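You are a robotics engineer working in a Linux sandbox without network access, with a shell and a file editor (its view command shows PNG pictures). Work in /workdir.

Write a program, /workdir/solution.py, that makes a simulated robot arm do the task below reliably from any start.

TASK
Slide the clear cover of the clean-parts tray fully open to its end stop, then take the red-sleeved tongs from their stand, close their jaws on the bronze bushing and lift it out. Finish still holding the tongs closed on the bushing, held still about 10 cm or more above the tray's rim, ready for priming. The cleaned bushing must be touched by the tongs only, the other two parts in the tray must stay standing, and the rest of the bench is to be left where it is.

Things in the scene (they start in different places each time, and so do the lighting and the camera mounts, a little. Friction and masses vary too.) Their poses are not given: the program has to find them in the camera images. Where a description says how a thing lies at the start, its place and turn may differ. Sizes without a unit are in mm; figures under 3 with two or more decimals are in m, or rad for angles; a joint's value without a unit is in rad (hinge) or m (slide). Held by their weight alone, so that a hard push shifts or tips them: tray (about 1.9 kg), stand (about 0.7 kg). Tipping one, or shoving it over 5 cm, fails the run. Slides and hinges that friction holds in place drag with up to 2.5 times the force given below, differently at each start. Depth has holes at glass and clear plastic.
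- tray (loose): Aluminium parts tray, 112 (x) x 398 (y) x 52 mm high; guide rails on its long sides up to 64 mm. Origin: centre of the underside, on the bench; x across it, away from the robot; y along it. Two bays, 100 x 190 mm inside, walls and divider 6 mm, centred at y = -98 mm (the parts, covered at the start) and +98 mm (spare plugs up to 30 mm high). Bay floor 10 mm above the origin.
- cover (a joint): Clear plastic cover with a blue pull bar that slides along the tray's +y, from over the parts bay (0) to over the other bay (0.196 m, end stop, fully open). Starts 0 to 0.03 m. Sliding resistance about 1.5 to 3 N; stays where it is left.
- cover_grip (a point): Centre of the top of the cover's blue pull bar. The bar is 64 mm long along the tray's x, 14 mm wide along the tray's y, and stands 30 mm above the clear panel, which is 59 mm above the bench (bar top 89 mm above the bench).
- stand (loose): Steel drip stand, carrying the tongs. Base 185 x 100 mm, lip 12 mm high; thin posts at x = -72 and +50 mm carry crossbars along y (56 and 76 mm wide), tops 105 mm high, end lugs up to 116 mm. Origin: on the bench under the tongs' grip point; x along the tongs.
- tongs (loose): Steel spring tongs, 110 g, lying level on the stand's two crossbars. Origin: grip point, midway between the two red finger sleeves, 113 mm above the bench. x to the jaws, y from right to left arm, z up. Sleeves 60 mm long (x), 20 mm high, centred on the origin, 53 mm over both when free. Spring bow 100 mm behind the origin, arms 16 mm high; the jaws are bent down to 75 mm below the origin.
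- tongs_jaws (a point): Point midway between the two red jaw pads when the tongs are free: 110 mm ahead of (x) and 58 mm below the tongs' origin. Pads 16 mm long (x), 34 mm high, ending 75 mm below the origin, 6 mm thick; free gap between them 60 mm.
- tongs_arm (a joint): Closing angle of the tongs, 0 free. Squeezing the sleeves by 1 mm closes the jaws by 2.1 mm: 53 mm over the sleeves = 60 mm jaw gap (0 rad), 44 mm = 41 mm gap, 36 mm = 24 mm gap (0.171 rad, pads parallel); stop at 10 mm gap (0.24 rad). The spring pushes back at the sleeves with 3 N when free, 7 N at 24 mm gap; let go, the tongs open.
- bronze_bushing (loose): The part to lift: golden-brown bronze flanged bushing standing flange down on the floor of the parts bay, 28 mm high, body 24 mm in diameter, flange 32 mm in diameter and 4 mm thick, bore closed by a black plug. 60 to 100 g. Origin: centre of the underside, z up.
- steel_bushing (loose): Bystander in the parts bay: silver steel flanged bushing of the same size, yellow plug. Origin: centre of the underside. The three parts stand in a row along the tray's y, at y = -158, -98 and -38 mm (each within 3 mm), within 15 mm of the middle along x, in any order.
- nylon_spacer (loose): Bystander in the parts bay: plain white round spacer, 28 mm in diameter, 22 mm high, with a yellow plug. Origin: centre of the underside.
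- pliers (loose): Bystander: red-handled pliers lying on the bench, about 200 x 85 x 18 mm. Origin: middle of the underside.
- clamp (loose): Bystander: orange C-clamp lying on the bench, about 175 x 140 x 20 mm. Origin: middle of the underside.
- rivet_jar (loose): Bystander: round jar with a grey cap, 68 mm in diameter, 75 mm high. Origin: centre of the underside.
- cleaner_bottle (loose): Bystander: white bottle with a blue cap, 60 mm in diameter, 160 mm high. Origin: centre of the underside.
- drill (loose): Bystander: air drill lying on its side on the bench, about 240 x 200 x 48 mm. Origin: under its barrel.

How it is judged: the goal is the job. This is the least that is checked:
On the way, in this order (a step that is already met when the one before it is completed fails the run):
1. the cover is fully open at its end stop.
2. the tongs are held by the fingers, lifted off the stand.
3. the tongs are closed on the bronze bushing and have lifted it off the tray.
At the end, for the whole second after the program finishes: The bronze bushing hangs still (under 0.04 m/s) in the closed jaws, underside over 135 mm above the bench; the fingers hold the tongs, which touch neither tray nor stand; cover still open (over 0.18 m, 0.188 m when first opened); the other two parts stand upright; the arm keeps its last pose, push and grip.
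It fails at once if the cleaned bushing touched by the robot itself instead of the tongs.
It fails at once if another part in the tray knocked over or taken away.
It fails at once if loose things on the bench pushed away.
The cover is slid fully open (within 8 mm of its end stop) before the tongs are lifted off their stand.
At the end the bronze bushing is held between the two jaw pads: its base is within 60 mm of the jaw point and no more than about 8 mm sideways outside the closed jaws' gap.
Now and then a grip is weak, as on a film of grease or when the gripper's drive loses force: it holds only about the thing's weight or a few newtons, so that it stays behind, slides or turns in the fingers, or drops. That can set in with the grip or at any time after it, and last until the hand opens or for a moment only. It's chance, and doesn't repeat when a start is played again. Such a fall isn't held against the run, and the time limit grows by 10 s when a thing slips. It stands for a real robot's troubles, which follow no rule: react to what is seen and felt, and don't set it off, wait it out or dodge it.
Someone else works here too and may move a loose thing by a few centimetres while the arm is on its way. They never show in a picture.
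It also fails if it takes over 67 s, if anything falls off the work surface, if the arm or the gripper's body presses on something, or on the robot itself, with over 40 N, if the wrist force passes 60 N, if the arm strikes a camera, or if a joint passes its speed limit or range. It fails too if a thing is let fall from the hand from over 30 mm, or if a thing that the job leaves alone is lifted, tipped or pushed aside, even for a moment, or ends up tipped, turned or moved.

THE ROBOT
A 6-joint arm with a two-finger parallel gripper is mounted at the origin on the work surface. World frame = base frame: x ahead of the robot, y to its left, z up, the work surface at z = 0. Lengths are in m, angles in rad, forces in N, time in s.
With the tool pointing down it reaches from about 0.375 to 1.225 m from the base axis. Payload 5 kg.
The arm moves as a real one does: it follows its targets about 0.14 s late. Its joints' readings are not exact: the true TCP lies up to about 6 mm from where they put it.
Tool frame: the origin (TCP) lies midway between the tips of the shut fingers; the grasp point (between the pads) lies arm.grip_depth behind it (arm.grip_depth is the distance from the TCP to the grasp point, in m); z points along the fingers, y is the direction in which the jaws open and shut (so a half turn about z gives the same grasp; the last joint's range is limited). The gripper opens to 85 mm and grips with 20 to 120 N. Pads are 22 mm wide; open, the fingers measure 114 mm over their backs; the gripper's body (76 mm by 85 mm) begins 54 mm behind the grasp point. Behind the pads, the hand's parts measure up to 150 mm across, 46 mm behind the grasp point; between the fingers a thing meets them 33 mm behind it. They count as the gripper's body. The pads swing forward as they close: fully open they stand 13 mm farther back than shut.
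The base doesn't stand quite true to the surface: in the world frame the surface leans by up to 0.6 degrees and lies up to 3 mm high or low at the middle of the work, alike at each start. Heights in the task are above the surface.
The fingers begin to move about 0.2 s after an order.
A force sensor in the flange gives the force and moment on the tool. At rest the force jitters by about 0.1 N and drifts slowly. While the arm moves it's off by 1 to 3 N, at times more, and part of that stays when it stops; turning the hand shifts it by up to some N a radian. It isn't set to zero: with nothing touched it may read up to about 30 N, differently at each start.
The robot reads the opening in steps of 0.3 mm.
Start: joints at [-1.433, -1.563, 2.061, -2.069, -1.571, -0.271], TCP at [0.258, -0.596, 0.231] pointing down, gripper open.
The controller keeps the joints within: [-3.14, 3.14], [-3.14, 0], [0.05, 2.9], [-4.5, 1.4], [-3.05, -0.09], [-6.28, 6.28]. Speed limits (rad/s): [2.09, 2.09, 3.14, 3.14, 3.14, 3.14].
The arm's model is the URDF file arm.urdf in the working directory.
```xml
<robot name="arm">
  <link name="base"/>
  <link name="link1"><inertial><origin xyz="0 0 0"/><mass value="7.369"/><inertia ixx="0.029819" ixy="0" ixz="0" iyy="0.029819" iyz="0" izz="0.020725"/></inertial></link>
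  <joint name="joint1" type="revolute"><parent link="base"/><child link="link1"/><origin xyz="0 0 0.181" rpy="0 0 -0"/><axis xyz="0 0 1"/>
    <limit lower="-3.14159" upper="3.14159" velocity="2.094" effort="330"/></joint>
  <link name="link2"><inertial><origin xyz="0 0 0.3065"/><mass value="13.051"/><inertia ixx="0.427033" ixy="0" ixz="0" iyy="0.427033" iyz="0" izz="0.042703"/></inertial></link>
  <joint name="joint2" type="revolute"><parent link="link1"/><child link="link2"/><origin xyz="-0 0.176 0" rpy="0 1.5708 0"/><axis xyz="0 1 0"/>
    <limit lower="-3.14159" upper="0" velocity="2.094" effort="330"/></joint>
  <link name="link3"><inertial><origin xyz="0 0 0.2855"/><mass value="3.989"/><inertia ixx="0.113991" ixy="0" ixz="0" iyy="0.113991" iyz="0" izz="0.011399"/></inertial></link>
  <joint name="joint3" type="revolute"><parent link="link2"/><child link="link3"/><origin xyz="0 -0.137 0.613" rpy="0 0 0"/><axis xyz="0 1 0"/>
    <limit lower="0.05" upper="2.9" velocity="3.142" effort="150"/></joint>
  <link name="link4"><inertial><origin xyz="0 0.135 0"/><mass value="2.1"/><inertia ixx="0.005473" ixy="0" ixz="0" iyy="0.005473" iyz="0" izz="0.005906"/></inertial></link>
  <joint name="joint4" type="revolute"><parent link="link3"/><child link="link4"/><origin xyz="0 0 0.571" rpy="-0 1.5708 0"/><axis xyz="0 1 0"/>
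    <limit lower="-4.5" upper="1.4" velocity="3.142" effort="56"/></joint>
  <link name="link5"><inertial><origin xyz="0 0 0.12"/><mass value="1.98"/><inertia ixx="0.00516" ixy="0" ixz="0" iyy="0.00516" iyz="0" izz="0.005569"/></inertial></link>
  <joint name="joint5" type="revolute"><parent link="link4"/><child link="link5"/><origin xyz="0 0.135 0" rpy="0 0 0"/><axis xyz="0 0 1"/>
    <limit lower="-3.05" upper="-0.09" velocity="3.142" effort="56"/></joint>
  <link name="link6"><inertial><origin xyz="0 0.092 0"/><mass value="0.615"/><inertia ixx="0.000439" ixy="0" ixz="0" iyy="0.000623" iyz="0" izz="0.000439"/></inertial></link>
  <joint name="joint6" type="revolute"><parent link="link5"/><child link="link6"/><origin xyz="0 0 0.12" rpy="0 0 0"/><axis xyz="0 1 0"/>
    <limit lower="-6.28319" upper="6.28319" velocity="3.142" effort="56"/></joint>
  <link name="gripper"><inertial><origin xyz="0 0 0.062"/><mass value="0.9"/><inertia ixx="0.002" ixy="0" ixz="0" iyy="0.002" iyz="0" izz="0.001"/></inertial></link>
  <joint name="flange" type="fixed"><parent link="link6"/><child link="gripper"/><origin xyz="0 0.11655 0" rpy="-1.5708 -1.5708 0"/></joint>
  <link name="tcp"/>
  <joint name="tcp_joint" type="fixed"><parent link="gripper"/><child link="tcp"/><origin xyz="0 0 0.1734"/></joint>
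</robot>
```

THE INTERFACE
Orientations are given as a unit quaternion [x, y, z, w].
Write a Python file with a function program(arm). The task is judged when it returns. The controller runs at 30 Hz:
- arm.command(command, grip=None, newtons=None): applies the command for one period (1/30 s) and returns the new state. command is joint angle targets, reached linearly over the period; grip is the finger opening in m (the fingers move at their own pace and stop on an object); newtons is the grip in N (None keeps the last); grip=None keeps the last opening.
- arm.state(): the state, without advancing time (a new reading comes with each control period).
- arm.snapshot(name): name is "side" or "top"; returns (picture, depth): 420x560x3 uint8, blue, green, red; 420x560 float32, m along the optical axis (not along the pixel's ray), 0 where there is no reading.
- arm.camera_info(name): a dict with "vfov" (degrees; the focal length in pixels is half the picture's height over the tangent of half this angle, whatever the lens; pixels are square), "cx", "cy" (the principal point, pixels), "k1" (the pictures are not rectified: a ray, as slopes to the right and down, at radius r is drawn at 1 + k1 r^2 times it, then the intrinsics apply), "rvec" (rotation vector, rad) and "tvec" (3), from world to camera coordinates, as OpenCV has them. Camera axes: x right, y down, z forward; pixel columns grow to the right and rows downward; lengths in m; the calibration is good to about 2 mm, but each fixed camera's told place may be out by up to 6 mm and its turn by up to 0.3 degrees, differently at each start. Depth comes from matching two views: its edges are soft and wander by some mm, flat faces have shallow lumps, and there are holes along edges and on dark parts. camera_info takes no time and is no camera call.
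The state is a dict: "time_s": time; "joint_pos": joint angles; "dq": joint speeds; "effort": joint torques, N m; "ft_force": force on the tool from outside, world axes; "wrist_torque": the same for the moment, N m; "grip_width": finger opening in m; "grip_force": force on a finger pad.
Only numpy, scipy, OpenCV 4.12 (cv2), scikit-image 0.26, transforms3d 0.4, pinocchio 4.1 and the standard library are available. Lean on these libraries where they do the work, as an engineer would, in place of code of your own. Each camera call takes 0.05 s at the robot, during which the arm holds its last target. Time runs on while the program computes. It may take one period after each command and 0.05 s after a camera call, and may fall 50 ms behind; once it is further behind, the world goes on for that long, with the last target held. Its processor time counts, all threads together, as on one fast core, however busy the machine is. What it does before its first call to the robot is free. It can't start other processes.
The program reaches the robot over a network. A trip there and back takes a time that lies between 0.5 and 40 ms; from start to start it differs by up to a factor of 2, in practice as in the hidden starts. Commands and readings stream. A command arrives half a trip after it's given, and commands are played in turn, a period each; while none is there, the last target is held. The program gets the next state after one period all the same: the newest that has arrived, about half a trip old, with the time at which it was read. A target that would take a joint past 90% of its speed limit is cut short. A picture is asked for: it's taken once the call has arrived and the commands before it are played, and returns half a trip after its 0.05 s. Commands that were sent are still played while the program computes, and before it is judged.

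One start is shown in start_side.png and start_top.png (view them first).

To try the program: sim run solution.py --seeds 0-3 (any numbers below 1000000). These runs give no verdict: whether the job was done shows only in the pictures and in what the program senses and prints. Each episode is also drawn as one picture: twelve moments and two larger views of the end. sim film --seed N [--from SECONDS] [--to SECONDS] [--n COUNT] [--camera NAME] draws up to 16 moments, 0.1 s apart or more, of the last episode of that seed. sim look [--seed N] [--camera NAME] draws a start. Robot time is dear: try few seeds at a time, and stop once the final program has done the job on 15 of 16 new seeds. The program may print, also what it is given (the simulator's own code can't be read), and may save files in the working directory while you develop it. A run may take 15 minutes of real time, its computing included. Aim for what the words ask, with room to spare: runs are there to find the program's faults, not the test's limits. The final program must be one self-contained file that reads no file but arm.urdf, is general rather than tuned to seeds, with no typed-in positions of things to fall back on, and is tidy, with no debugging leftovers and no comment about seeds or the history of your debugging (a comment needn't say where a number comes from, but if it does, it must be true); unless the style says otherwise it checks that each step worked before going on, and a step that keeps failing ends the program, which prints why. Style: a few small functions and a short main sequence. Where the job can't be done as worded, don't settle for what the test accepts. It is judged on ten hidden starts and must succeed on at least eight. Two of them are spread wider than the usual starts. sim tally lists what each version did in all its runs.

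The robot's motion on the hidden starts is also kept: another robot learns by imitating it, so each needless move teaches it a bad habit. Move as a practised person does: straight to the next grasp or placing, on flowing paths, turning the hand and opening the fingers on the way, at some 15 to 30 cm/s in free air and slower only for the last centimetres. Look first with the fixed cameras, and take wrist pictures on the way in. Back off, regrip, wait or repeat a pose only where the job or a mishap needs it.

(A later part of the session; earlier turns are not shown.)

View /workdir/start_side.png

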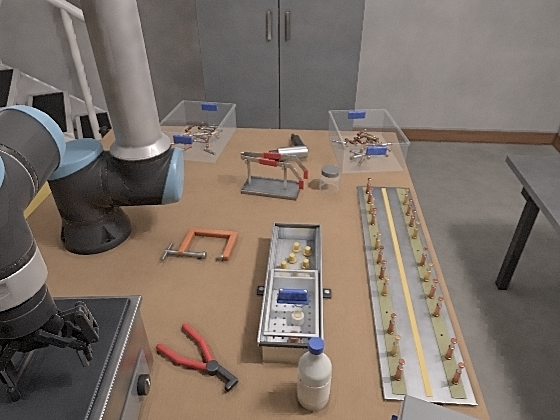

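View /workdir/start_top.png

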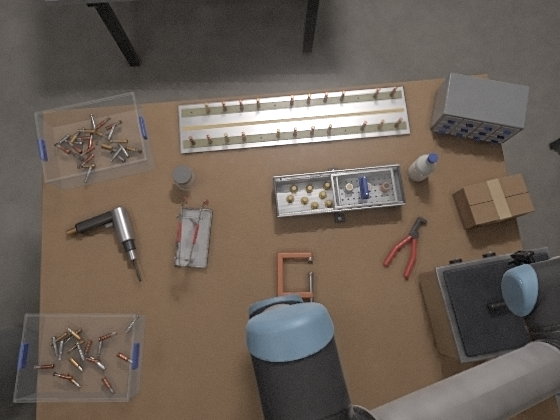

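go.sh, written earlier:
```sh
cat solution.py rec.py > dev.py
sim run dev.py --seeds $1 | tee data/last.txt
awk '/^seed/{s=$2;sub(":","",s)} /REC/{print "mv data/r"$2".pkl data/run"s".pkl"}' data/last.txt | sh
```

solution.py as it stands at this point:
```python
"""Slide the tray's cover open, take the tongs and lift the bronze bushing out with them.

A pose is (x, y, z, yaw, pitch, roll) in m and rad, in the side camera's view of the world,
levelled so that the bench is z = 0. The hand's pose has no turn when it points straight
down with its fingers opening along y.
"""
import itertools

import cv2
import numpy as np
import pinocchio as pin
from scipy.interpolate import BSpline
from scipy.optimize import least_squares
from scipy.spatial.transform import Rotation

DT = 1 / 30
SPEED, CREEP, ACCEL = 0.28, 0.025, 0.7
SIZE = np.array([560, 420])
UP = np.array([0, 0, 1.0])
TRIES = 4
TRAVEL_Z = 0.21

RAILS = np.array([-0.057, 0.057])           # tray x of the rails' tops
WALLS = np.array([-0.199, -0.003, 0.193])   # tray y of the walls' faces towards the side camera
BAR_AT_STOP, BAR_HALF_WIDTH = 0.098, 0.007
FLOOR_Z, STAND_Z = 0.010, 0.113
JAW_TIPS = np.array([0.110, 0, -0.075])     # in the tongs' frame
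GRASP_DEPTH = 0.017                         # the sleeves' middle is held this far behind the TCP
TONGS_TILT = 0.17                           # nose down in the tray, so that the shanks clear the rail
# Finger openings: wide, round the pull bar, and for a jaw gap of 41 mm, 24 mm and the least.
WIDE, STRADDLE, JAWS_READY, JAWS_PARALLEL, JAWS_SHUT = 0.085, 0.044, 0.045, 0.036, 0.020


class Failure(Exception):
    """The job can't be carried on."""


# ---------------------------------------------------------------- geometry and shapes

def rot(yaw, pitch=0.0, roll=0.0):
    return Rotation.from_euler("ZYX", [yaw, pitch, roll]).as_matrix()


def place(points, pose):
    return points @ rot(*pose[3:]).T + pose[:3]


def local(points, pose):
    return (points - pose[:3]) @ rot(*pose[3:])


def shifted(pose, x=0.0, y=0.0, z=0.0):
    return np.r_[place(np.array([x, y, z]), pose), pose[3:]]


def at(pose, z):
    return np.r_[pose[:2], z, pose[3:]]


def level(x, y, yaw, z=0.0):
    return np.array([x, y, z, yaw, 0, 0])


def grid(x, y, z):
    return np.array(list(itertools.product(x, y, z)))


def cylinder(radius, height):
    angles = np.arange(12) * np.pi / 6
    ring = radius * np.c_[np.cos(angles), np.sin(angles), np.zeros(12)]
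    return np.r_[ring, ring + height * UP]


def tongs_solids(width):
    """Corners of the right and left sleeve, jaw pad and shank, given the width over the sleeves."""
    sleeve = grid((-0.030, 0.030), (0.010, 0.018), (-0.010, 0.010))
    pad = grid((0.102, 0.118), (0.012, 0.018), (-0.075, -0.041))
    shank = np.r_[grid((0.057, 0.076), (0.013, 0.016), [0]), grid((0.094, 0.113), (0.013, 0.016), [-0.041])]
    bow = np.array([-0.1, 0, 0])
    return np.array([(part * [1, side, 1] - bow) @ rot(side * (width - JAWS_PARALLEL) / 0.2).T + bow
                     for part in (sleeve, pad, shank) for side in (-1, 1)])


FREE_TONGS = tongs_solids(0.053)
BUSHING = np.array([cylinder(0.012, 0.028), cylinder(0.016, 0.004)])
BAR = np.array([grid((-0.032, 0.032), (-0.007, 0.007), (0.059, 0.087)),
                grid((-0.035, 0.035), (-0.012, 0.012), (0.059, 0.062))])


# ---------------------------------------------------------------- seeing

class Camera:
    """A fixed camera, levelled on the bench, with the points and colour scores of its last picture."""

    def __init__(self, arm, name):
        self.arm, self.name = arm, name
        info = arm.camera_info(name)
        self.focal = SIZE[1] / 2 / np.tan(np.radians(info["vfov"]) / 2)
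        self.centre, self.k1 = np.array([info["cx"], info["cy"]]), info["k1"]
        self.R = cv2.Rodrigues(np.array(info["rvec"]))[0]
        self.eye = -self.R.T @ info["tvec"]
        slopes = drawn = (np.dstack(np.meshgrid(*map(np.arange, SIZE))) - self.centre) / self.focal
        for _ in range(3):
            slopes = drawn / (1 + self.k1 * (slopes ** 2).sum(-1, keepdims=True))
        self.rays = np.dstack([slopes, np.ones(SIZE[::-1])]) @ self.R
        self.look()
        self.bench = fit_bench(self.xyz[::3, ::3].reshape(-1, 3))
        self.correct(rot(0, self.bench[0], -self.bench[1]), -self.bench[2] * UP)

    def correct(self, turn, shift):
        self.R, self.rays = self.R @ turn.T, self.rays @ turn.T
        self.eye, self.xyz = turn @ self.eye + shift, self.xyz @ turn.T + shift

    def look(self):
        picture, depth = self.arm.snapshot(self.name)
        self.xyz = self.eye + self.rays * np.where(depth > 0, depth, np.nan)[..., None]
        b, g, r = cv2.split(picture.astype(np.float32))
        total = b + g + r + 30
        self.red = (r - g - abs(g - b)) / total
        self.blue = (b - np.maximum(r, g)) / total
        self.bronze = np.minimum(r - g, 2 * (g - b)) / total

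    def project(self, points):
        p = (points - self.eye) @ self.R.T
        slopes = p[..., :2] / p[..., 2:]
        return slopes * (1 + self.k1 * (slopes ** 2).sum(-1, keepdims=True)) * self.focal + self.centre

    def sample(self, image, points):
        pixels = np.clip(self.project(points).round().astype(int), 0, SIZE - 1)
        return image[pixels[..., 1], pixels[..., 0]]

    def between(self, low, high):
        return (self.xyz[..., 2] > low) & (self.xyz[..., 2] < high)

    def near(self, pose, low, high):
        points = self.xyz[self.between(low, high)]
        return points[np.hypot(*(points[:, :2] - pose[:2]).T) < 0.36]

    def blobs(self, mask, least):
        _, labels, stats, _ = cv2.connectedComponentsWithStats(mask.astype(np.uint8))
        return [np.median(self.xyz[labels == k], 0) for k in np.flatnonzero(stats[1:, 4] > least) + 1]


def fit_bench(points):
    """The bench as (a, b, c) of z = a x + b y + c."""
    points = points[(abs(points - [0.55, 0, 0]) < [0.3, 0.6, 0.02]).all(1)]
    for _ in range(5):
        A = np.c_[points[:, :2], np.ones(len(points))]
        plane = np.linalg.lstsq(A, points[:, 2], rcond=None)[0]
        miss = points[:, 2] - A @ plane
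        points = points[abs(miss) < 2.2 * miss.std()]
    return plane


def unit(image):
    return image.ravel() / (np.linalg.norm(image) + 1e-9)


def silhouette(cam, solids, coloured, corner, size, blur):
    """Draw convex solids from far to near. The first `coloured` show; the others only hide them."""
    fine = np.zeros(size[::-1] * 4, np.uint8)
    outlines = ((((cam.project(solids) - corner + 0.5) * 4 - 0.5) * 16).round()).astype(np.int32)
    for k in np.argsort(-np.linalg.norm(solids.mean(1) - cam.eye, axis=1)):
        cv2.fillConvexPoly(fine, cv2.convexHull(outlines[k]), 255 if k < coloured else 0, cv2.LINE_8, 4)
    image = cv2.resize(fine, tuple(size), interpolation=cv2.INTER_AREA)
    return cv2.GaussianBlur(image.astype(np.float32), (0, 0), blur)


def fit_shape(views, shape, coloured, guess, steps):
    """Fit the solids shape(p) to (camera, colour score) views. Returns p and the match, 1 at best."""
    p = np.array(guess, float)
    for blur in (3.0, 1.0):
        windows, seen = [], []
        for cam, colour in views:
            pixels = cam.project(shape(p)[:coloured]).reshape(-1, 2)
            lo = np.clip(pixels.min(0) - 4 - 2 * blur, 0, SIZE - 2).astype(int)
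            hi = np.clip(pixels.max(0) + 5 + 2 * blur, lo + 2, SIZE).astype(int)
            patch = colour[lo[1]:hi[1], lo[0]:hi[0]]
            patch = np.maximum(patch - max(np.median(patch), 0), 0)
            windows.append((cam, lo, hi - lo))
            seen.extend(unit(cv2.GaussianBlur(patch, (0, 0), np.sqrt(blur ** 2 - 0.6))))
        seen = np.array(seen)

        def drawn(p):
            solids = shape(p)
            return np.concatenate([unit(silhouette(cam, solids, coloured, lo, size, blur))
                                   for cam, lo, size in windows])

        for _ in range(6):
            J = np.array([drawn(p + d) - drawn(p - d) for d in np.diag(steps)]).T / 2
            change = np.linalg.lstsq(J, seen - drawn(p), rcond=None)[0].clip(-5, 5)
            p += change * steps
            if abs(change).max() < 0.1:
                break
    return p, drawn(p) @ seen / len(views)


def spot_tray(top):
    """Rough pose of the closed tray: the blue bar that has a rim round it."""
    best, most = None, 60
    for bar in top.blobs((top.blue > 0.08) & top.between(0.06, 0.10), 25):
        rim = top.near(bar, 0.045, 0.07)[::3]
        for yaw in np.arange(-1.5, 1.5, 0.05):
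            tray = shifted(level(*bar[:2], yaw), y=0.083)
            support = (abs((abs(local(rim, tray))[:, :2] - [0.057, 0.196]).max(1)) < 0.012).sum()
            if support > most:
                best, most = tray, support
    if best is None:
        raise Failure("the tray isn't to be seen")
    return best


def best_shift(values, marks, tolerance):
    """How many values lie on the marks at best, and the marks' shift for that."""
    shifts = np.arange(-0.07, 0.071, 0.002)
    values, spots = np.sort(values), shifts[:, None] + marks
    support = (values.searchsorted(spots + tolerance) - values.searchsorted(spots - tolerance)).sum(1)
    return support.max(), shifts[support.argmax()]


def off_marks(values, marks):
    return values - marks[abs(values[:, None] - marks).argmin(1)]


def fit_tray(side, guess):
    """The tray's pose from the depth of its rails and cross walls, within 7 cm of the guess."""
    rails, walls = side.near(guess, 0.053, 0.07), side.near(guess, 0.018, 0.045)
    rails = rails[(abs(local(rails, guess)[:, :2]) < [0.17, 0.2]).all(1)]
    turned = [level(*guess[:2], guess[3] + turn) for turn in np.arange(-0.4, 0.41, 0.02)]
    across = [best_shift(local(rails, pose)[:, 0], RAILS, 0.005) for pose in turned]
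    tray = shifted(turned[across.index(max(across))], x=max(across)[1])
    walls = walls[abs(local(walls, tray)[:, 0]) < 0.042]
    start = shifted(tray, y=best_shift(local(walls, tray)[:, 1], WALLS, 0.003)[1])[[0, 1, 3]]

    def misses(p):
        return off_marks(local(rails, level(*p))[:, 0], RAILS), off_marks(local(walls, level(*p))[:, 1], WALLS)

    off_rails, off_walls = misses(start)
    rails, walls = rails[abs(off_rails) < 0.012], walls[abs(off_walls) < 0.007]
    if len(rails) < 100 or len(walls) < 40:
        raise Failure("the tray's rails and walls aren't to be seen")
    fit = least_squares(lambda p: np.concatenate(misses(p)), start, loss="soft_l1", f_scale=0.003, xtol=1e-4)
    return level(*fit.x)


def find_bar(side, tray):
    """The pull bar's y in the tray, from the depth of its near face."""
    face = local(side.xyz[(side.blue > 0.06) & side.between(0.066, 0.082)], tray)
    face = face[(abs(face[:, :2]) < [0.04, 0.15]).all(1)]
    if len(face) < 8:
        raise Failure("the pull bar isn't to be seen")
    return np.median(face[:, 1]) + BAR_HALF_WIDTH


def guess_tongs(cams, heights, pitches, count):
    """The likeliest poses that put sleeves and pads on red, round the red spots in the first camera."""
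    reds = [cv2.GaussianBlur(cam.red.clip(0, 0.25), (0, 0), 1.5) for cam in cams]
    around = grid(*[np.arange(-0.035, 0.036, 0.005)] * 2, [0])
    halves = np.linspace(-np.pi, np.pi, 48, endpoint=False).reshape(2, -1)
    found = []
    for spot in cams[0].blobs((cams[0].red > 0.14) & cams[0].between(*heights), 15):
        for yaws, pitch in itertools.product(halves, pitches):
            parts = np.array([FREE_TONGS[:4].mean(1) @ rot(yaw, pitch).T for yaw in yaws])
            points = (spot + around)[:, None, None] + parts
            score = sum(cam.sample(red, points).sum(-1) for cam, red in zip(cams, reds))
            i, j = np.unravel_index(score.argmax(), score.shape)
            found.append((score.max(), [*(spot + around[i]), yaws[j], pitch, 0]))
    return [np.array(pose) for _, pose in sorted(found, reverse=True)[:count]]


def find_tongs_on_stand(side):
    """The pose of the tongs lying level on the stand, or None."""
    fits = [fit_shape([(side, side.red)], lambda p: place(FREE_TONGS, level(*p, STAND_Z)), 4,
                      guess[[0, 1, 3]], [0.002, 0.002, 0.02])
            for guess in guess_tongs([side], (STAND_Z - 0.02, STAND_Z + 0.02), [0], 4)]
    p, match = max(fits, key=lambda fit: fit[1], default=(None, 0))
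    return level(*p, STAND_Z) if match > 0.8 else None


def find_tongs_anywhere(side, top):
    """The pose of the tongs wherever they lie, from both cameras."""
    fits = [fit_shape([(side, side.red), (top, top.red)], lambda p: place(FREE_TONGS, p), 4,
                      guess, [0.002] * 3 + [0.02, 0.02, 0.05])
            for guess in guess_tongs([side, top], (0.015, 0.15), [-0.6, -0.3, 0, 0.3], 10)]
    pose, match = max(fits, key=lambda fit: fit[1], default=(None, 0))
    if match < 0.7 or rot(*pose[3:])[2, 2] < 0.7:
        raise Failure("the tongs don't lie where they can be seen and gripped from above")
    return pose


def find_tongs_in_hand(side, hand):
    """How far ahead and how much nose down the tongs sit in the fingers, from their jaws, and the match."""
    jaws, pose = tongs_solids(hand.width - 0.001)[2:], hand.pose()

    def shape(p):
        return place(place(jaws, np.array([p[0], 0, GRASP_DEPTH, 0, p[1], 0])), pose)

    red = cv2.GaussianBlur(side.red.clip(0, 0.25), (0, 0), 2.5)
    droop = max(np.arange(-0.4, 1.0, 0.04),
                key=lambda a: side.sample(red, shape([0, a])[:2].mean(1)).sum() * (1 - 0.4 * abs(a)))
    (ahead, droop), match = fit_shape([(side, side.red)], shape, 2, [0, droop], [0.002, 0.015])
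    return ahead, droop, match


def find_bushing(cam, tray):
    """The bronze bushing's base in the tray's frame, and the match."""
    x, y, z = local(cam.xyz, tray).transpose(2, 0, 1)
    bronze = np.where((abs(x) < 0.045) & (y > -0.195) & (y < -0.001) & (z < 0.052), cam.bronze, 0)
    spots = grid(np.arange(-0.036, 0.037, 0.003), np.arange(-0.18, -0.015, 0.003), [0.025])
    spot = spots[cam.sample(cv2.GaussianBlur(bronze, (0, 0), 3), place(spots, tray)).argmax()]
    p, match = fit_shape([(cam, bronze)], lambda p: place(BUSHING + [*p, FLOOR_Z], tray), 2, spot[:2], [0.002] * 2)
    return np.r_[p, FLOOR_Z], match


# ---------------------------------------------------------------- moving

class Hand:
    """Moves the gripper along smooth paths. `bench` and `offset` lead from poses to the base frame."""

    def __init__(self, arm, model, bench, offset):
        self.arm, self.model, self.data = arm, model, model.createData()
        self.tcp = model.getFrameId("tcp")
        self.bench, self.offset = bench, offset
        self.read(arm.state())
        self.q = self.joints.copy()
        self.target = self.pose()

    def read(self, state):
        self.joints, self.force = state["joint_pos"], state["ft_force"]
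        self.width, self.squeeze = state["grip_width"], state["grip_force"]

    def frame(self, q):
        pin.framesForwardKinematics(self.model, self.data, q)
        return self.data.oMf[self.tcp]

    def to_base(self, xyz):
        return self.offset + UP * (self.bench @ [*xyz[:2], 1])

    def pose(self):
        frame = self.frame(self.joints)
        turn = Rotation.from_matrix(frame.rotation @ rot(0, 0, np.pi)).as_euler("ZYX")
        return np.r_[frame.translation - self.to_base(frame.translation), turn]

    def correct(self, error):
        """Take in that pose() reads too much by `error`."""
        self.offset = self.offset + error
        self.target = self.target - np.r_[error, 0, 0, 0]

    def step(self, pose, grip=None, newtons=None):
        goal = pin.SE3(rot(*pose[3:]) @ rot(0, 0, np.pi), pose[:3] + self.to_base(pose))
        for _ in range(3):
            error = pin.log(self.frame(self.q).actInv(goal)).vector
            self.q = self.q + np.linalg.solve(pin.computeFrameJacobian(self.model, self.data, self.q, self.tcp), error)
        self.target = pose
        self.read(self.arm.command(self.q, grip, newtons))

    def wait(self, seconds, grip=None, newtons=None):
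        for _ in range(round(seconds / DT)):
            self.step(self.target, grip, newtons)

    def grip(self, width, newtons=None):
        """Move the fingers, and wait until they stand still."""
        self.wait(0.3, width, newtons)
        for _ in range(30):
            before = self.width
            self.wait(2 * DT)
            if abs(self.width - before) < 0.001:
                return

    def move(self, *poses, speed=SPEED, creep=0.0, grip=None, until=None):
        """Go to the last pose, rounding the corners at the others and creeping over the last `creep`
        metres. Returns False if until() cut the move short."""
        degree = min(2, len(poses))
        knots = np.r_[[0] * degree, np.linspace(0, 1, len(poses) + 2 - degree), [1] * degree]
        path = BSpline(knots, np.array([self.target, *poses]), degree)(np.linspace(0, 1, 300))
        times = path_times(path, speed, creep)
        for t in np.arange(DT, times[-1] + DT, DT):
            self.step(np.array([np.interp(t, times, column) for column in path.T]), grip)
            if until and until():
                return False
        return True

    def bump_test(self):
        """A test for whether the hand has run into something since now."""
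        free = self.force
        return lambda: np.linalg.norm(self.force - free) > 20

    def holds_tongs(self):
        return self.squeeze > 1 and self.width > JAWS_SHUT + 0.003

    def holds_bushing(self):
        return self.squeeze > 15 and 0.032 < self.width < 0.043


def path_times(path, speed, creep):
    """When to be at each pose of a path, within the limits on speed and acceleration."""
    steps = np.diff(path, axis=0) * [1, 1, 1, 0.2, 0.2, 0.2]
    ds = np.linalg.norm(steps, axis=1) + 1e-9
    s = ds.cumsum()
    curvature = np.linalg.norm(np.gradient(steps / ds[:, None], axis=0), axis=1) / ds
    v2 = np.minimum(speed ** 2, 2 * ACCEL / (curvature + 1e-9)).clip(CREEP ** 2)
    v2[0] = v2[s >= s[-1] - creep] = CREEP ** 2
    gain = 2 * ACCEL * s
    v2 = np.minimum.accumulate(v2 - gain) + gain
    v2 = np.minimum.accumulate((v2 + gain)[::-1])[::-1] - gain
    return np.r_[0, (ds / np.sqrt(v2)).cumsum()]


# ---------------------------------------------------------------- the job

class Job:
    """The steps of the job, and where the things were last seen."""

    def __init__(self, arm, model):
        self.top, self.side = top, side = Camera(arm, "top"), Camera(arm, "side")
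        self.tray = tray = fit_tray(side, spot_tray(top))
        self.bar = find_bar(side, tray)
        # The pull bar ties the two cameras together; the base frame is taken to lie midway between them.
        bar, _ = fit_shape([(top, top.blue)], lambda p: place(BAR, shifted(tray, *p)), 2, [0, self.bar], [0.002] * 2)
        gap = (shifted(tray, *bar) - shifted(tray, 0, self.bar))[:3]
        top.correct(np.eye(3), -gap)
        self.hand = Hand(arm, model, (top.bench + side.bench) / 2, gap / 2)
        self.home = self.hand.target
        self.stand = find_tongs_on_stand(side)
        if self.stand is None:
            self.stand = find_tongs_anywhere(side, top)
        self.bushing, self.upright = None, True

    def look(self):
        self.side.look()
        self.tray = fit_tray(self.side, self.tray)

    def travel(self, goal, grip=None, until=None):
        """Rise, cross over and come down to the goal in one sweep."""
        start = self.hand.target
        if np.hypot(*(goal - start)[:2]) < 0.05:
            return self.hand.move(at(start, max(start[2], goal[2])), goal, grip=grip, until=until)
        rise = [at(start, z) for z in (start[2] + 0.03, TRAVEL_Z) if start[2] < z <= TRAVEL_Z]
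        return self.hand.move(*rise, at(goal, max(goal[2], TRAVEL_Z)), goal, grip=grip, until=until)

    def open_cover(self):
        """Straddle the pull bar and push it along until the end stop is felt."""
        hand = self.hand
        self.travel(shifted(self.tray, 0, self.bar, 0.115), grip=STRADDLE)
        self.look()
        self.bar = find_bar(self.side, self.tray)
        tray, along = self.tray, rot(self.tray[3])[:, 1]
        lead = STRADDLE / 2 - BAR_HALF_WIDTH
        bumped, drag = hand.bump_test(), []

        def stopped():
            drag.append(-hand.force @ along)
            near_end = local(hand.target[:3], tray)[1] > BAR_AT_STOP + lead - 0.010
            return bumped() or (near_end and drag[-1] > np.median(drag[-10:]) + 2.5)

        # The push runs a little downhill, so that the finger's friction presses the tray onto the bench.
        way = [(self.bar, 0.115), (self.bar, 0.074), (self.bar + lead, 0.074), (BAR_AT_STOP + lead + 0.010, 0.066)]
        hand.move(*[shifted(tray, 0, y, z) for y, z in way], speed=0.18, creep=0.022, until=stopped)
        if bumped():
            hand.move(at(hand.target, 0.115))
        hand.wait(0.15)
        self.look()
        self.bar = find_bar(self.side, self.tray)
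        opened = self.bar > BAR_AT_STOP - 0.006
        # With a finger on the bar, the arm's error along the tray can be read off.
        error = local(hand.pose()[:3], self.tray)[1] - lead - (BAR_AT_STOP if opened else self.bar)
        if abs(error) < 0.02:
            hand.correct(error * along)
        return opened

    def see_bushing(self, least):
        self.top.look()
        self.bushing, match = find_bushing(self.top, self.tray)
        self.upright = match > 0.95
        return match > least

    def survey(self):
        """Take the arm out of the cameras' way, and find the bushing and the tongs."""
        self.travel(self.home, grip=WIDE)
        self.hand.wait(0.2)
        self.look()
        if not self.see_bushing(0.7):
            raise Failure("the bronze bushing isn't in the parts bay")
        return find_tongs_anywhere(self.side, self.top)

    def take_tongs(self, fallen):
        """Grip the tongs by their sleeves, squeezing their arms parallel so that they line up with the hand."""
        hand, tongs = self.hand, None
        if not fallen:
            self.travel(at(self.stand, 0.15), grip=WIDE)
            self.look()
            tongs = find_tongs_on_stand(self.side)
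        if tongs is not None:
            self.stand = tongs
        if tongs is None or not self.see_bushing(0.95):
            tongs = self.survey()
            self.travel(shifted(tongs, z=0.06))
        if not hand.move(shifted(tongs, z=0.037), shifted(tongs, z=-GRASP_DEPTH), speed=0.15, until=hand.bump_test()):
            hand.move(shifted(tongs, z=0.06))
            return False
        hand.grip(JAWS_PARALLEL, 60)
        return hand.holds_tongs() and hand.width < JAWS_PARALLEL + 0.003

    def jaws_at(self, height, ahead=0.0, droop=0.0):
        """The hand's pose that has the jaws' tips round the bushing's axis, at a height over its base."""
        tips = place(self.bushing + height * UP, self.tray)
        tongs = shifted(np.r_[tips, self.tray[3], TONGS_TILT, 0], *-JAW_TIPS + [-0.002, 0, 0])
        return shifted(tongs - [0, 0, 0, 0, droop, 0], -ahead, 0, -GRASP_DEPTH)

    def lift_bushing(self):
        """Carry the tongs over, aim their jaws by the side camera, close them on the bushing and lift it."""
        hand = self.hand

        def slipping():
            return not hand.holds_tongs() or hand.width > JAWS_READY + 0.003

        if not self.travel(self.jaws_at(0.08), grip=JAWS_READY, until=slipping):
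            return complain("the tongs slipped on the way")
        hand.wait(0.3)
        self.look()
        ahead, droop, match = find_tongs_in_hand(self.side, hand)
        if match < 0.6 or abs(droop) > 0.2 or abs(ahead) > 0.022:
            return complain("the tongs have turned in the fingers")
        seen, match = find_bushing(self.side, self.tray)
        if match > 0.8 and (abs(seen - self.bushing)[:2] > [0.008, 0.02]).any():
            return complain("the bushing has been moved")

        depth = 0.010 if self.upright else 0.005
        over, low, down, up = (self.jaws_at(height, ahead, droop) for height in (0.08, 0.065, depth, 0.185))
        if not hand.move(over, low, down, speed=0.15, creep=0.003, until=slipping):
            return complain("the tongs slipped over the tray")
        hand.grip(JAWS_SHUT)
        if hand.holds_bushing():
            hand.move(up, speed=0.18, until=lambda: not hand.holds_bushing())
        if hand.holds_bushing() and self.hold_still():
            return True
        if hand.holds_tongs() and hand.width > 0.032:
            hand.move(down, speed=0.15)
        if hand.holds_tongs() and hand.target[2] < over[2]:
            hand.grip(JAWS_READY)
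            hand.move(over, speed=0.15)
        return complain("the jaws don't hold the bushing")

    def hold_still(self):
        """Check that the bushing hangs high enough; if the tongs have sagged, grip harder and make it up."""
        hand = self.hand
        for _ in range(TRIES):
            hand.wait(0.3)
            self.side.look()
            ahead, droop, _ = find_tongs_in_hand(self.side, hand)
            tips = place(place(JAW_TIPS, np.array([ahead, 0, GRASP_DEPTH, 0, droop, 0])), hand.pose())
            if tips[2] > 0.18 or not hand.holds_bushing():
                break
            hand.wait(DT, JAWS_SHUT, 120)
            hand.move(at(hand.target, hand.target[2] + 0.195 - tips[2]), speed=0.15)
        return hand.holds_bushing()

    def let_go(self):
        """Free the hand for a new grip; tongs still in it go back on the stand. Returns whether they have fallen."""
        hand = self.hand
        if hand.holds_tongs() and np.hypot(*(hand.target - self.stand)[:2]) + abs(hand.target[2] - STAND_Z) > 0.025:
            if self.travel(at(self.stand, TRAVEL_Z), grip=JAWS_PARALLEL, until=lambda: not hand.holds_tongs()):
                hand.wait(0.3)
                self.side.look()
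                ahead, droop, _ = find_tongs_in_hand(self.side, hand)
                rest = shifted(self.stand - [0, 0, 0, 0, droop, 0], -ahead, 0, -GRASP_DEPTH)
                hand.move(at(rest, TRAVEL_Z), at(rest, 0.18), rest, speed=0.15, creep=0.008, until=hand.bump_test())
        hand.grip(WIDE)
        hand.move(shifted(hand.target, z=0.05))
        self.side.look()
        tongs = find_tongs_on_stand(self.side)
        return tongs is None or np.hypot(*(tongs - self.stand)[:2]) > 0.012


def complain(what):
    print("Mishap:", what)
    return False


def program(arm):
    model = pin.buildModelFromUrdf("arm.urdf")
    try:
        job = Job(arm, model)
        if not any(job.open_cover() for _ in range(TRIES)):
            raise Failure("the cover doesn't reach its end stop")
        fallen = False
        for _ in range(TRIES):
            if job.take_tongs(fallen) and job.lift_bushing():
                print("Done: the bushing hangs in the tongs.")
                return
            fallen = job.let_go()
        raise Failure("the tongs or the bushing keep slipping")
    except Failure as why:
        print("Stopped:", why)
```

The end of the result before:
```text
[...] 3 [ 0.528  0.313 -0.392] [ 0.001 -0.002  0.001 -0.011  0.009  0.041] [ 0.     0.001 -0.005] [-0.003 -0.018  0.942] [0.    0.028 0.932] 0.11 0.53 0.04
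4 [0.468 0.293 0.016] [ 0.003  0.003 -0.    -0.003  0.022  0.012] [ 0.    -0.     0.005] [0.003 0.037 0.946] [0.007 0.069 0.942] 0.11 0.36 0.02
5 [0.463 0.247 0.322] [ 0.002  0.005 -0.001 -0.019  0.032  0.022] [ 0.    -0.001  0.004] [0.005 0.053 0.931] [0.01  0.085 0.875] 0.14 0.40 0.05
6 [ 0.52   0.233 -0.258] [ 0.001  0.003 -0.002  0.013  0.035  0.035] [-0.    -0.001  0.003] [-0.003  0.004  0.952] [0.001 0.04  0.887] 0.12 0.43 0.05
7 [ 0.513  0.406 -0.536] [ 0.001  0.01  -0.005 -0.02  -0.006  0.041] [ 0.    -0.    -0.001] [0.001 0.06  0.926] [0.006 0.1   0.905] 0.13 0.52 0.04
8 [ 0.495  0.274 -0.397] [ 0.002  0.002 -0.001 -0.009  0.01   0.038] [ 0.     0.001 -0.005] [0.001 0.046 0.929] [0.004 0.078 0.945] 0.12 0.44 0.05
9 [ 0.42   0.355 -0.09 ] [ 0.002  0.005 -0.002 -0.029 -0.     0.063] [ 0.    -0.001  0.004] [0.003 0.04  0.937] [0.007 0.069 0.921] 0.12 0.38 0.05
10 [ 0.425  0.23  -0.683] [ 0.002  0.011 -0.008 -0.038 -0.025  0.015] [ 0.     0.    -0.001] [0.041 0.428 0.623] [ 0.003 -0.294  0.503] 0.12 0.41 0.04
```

```bash
cd /workdir; python3 - <<'E'
s=open("solution.py").read()
def rep(a,b):
    global s
    assert s.count(a)==1,a
    s=s.replace(a,b)
rep("JAW_TIPS = np.array([0.110, 0, -0.075])     # in the tongs' frame","BITE = np.array([0.110, 0, -0.066])         # the spot between the jaw pads that meets the bushing")
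rep('''        rise = [at(start, z) for z in (start[2] + 0.03, TRAVEL_Z) if start[2] < z <= TRAVEL_Z]
        return self.hand.move(*rise, at(goal, max(goal[2], TRAVEL_Z)), goal, grip=grip, until=until)''',
'''        high = max(start[2], goal[2], TRAVEL_Z)
        rise = [at(start, z) for z in (start[2] + 0.03, high) if start[2] < z <= high]
        return self.hand.move(*rise, at(goal, high), goal, grip=grip, until=until)''')
rep("self.bushing, self.upright = None, True","self.grasp, self.bushing, self.upright = None, None, True")
rep('''        if not hand.move(shifted(tongs, z=0.037), shifted(tongs, z=-GRASP_DEPTH), speed=0.15, until=hand.bump_test()):
            hand.move(shifted(tongs, z=0.06))
            return False
        hand.grip(JAWS_PARALLEL, 60)
        return hand.holds_tongs() and hand.width < JAWS_PARALLEL + 0.003
''','''        self.grasp = shifted(tongs, z=-GRASP_DEPTH)
        if not hand.move(shifted(tongs, z=0.037), self.grasp, speed=0.15, until=hand.bump_test()):
            hand.move(shifted(tongs, z=0.06))
            return complain("the fingers met something on the way to the tongs")
        hand.grip(JAWS_PARALLEL, 60)
        if not hand.holds_tongs() or hand.width > JAWS_PARALLEL + 0.003:
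            return complain("the fingers don't hold the tongs")
        return True
''')
rep('''the jaws' tips round the bushing's axis, at a height over its base."""
        tips = place(self.bushing + height * UP, self.tray)
        tongs = shifted(np.r_[tips, self.tray[3], TONGS_TILT, 0], *-JAW_TIPS + [-0.002, 0, 0])
        return shifted(tongs - [0, 0, 0, 0, droop, 0], -ahead, 0, -GRASP_DEPTH)
''','''the jaws' bite on the bushing's axis, at a height over its base."""
        bite = place(self.bushing + height * UP, self.tray)
        return hand_pose(shifted(np.r_[bite, self.tray[3], TONGS_TILT, 0], *-BITE), ahead, droop)
''')
rep("self.jaws_at(0.08)","self.jaws_at(0.09)")
a=s.index("        depth = 0.010 if");b=s.index("    def hold_still")
s=s[:a]+'''        heights = (0.09, 0.075, 0.019 if self.upright else 0.014, 0.195)
        over, low, down, up = (self.jaws_at(height, ahead, droop) for height in heights)
        if hand.move(over, low, down, speed=0.15, creep=0.003, until=slipping):
            hand.grip(JAWS_SHUT)
            if hand.holds_bushing() and hand.move(up, speed=0.18, until=lambda: not hand.holds_bushing()):
                if self.hold_still():
                    return True
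        if hand.holds_tongs():
            if hand.jaws_filled():
                hand.move(down, speed=0.15)
            hand.grip(JAWS_READY)
            hand.move(over, speed=0.15)
        return complain("the jaws don't hold the bushing")

'''+s[b:]
rep('''            tips = place(place(JAW_TIPS, np.array([ahead, 0, GRASP_DEPTH, 0, droop, 0])), hand.pose())
            if tips[2] > 0.18 or not''','''            bite = place(in_hand(BITE, ahead, droop), hand.pose())
            if bite[2] > 0.187 or not''')
rep("0.195 - tips[2]","0.205 - bite[2]")
rep('''    def holds_bushing(self):
        return self.squeeze > 15 and 0.032 < self.width < 0.043
''','''    def jaws_filled(self):
        return 0.032 < self.width < 0.043

    def holds_bushing(self):
        return self.squeeze > 15 and self.jaws_filled()
''')
rep("np.hypot(*(hand.target - self.stand)[:2]) + abs(hand.target[2] - STAND_Z) > 0.025","np.linalg.norm((hand.target - self.grasp)[:3]) > 0.012")
rep("shifted(self.stand - [0, 0, 0, 0, droop, 0], -ahead, 0, -GRASP_DEPTH)","hand_pose(self.stand, ahead, np.clip(droop, -0.6, 0.6))")
rep("        hand.move(shifted(hand.target, z=0.05))\n","        hand.move(at(hand.target, max(hand.target[2], 0.15)))\n")
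rep("place(place(jaws, np.array([p[0], 0, GRASP_DEPTH, 0, p[1], 0])), pose)","place(in_hand(jaws, *p), pose)")
rep('''FREE_TONGS =''','''def in_hand(points, ahead, droop):
    """Points of the tongs in the hand's frame, when they sit `ahead` in the fingers and `droop` nose down."""
    return place(points, np.array([ahead, 0, GRASP_DEPTH, 0, droop, 0]))


def hand_pose(tongs, ahead, droop):
    """The hand's pose that gives tongs so held the pose `tongs`."""
    return shifted(tongs - [0, 0, 0, 0, droop, 0], -ahead, 0, -GRASP_DEPTH)


FREE_TONGS =''')
open("solution.py","w").write(s)
E
sh go.sh 10-17 | grep -v drawn; sim tally | tail -2
```

```text
seed 10: ran (15.49 s, 0.09 s of it while the program computed)
  peaks (forces smoothed over 0.04 s; joint_speed as a share of its limit): {'wrist_N': 14.55, 'joint_speed': 0.32}
  printed:
      fit_tray side [0.6375, -0.064, 0.0, -0.0657, 0.0, 0.0]
      find_bar side -0.0724
      find_tongs_on_stand side [0.4252, 0.2299, 0.113, -0.6821, 0.0, 0.0]
      fit_tray side [0.637, -0.0639, 0.0, -0.0626, 0.0, 0.0]
      find_bar side -0.0736
      fit_tray side [0.6379, -0.0609, 0.0, -0.0641, 0.0, 0.0]
      find_bar side 0.0975
      touch [-0.     -0.0004 -0.    ]
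      fit_tray side [0.6378, -0.0598, 0.0, -0.0612, 0.0, 0.0]
      find_tongs_on_stand side [0.4253, 0.2299, 0.113, -0.6823, 0.0, 0.0]
      find_bushing top [0.0119, -0.0379, 0.01, 0.9867]
      fit_tray side [0.637, -0.0596, 0.0, -0.0533, 0.0, 0.0]
      find_tongs_in_hand side [0.0021, 0.0605, 0.9412]
      find_bushing side [0.0107, -0.0468, 0.01, 0.9736]
      find_tongs_in_hand side [0.005, 0.0929, 0.9425]
    Done: the bushing hangs in the tongs.
    REC 642615 t=14.2
seed 11: ran (14.88 s, 0.05 s of it while the program computed)
  peaks (forces smoothed over 0.04 s; joint_speed as a share of its limit): {'wrist_N': 14.43, 'joint_speed': 0.31}
  printed:
      fit_tray side [0.5152, -0.041, 0.0, -0.4437, 0.0, 0.0]
      find_bar side -0.0933
      find_tongs_on_stand side [0.529, 0.2693, 0.113, -0.4037, 0.0, 0.0]
      fit_tray side [0.5156, -0.0413, 0.0, -0.4425, 0.0, 0.0]
      find_bar side -0.0929
      fit_tray side [0.5172, -0.0384, 0.0, -0.4371, 0.0, 0.0]
      find_bar side 0.0962
      touch [0.0009 0.0019 0.    ]
      fit_tray side [0.5172, -0.0377, 0.0, -0.435, 0.0, 0.0]
      find_tongs_on_stand side [0.529, 0.2688, 0.113, -0.3985, 0.0, 0.0]
      find_bushing top [0.0119, -0.101, 0.01, 0.9754]
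      fit_tray side [0.5168, -0.0379, 0.0, -0.4342, 0.0, 0.0]
      find_tongs_in_hand side [0.0008, 0.0311, 0.9434]
      find_bushing side [0.0117, -0.1037, 0.01, 0.9649]
      find_tongs_in_hand side [0.0023, 0.0488, 0.9343]
    Done: the bushing hangs in the tongs.
    REC 829685 t=13.6
seed 12: ran (15.57 s, 0.11 s of it while the program computed)
  peaks (forces smoothed over 0.04 s; joint_speed as a share of its limit): {'wrist_N': 16.03, 'joint_speed': 0.31}
  printed:
      fit_tray side [0.5067, -0.1926, 0.0, -0.5476, 0.0, 0.0]
      find_bar side -0.071
      find_tongs_on_stand side [0.5538, 0.2636, 0.113, -0.1337, 0.0, 0.0]
      fit_tray side [0.5066, -0.1929, 0.0, -0.5481, 0.0, 0.0]
      find_bar side -0.0702
      fit_tray side [0.5089, -0.1898, 0.0, -0.5453, 0.0, 0.0]
      find_bar side 0.1011
      touch [-0.0015 -0.0024 -0.    ]
      fit_tray side [0.5095, -0.1886, 0.0, -0.5455, 0.0, 0.0]
      find_tongs_on_stand side [0.5539, 0.2635, 0.113, -0.1341, 0.0, 0.0]
      find_bushing top [-0.0082, -0.1002, 0.01, 0.9818]
      fit_tray side [0.5097, -0.1887, 0.0, -0.5453, 0.0, 0.0]
      find_tongs_in_hand side [0.0034, 0.0343, 0.9497]
      find_bushing side [-0.0074, -0.1025, 0.01, 0.9746]
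      find_tongs_in_hand side [0.0037, 0.0347, 0.9051]
    Done: the bushing hangs in the tongs.
    REC 592057 t=14.2
seed 13: ran (16.45 s, 0.12 s of it while the program computed)
  peaks (forces smoothed over 0.04 s; joint_speed as a share of its limit): {'wrist_N': 12.17, 'joint_speed': 0.28}
  printed:
      fit_tray side [0.6205, -0.104, 0.0, 0.1558, 0.0, 0.0]
      find_bar side -0.0854
      find_tongs_on_stand side [0.4077, 0.322, 0.113, 0.2972, 0.0, 0.0]
      fit_tray side [0.6201, -0.1037, 0.0, 0.1557, 0.0, 0.0]
      find_bar side -0.0843
      fit_tray side [0.6199, -0.0998, 0.0, 0.1484, 0.0, 0.0]
      find_bar side 0.0975
      touch [ 0.0001 -0.0006 -0.    ]
      fit_tray side [0.6203, -0.0989, 0.0, 0.1507, 0.0, 0.0]
      find_tongs_on_stand side [0.4078, 0.3209, 0.113, 0.3056, 0.0, 0.0]
      find_bushing top [-0.0123, -0.1617, 0.01, 0.9843]
      fit_tray side [0.6187, -0.0993, 0.0, 0.1603, 0.0, 0.0]
      find_tongs_in_hand side [0.0033, 0.0447, 0.8906]
      find_bushing side [-0.0106, -0.1401, 0.01, 0.6169]
      find_tongs_in_hand side [0.0081, 0.094, 0.8908]
    Done: the bushing hangs in the tongs.
    REC 669106 t=15.1
seed 14: ran (15.33 s, 0.06 s of it while the program computed)
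  peaks (forces smoothed over 0.04 s; joint_speed as a share of its limit): {'wrist_N': 12.99, 'joint_speed': 0.26}
  printed:
      fit_tray side [0.5881, -0.099, 0.0, 0.1335, 0.0, 0.0]
      find_bar side -0.0778
      find_tongs_on_stand side [0.474, 0.2767, 0.113, 0.3186, 0.0, 0.0]
      fit_tray side [0.5881, -0.0982, 0.0, 0.133, 0.0, 0.0]
      find_bar side -0.0784
      fit_tray side [0.5884, -0.0957, 0.0, 0.1324, 0.0, 0.0]
      find_bar side 0.0978
      touch [ 0.0002 -0.0017 -0.    ]
      fit_tray side [0.5877, -0.094, 0.0, 0.1333, 0.0, 0.0]
      find_tongs_on_stand side [0.4739, 0.2766, 0.113, 0.3161, 0.0, 0.0]
      find_bushing top [0.0007, -0.0369, 0.01, 0.9646]
      fit_tray side [0.5873, -0.0942, 0.0, 0.1378, 0.0, 0.0]
      find_tongs_in_hand side [0.0041, 0.0286, 0.9579]
      find_bushing side [0.0009, -0.0416, 0.01, 0.9651]
      find_tongs_in_hand side [0.0093, 0.0802, 0.946]
    Done: the bushing hangs in the tongs.
    REC 636123 t=14.0
seed 15: ran (15.51 s, 0.07 s of it while the program computed)
  peaks (forces smoothed over 0.04 s; joint_speed as a share of its limit): {'wrist_N': 15.56, 'joint_speed': 0.29}
  printed:
      fit_tray side [0.5401, -0.0032, 0.0, 0.0724, 0.0, 0.0]
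      find_bar side -0.0879
      find_tongs_on_stand side [0.4293, 0.3487, 0.113, -0.0706, 0.0, 0.0]
      fit_tray side [0.5402, -0.0039, 0.0, 0.0718, 0.0, 0.0]
      find_bar side -0.086
      fit_tray side [0.5403, 0.0008, 0.0, 0.0696, 0.0, 0.0]
      find_bar side 0.0975
      touch [ 0.0002 -0.0023 -0.    ]
      fit_tray side [0.5399, 0.0022, 0.0, 0.0709, 0.0, 0.0]
      find_tongs_on_stand side [0.429, 0.3499, 0.113, -0.08, 0.0, 0.0]
      find_bushing top [0.005, -0.0375, 0.01, 0.9798]
      fit_tray side [0.5392, 0.0014, 0.0, 0.0735, 0.0, 0.0]
      find_tongs_in_hand side [0.0016, 0.0246, 0.9406]
      find_bushing side [0.007, -0.0426, 0.01, 0.9674]
      find_tongs_in_hand side [0.0063, 0.0782, 0.9519]
    Done: the bushing hangs in the tongs.
    REC 588976 t=14.2
seed 16: ran (15.74 s, 0.05 s of it while the program computed)
  peaks (forces smoothed over 0.04 s; joint_speed as a share of its limit): {'wrist_N': 14.18, 'joint_speed': 0.25}
  printed:
      fit_tray side [0.6481, -0.1213, 0.0, -0.0006, 0.0, 0.0]
      find_bar side -0.0751
      find_tongs_on_stand side [0.5006, 0.2364, 0.113, -0.079, 0.0, 0.0]
      fit_tray side [0.648, -0.1208, 0.0, 0.0004, 0.0, 0.0]
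      find_bar side -0.0756
      fit_tray side [0.6476, -0.1174, 0.0, -0.0015, 0.0, 0.0]
      find_bar side 0.0986
      touch [-0.      0.0052  0.    ]
      fit_tray side [0.6478, -0.1173, 0.0, 0.0028, 0.0, 0.0]
      find_tongs_on_stand side [0.5005, 0.2357, 0.113, -0.0688, 0.0, 0.0]
      find_bushing top [0.0007, -0.096, 0.01, 0.9862]
      fit_tray side [0.6468, -0.1167, 0.0, 0.0042, 0.0, 0.0]
      find_tongs_in_hand side [0.004, 0.0198, 0.9521]
      find_bushing side [-0.0001, -0.1014, 0.01, 0.9654]
      find_tongs_in_hand side [0.0074, 0.062, 0.9379]
    Done: the bushing hangs in the tongs.
    REC 814297 t=14.4
seed 17: ran (16.21 s, 0.12 s of it while the program computed)
  peaks (forces smoothed over 0.04 s; joint_speed as a share of its limit): {'wrist_N': 17.4, 'joint_speed': 0.27}
  printed:
      fit_tray side [0.5647, -0.1079, 0.0, 0.3814, 0.0, 0.0]
      find_bar side -0.0843
      find_tongs_on_stand side [0.4864, 0.3631, 0.113, 0.2799, 0.0, 0.0]
      fit_tray side [0.5639, -0.1082, 0.0, 0.392, 0.0, 0.0]
      find_bar side -0.0835
      fit_tray side [0.5641, -0.1041, 0.0, 0.3758, 0.0, 0.0]
      find_bar side 0.0989
      touch [ 0.0019 -0.0045 -0.    ]
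      fit_tray side [0.5634, -0.1029, 0.0, 0.3788, 0.0, 0.0]
      find_tongs_on_stand side [0.4863, 0.3632, 0.113, 0.2817, 0.0, 0.0]
      find_bushing top [0.0014, -0.0397, 0.01, 0.9875]
      fit_tray side [0.5625, -0.1033, 0.0, 0.3791, 0.0, 0.0]
      find_tongs_in_hand side [0.0081, 0.0554, 0.9405]
      find_bushing side [0.0014, -0.0434, 0.01, 0.9292]
      find_tongs_in_hand side [0.0125, 0.1112, 0.8515]
    Done: the bushing hangs in the tongs.
    REC 488823 t=14.9
8 run
version 4, dev.py: 8 runs, on seeds 10-17; peak wrist force 17 N, highest fall 0 mm, largest shift of a thing to be left alone 5 mm
The program as it stands hasn't run.
```

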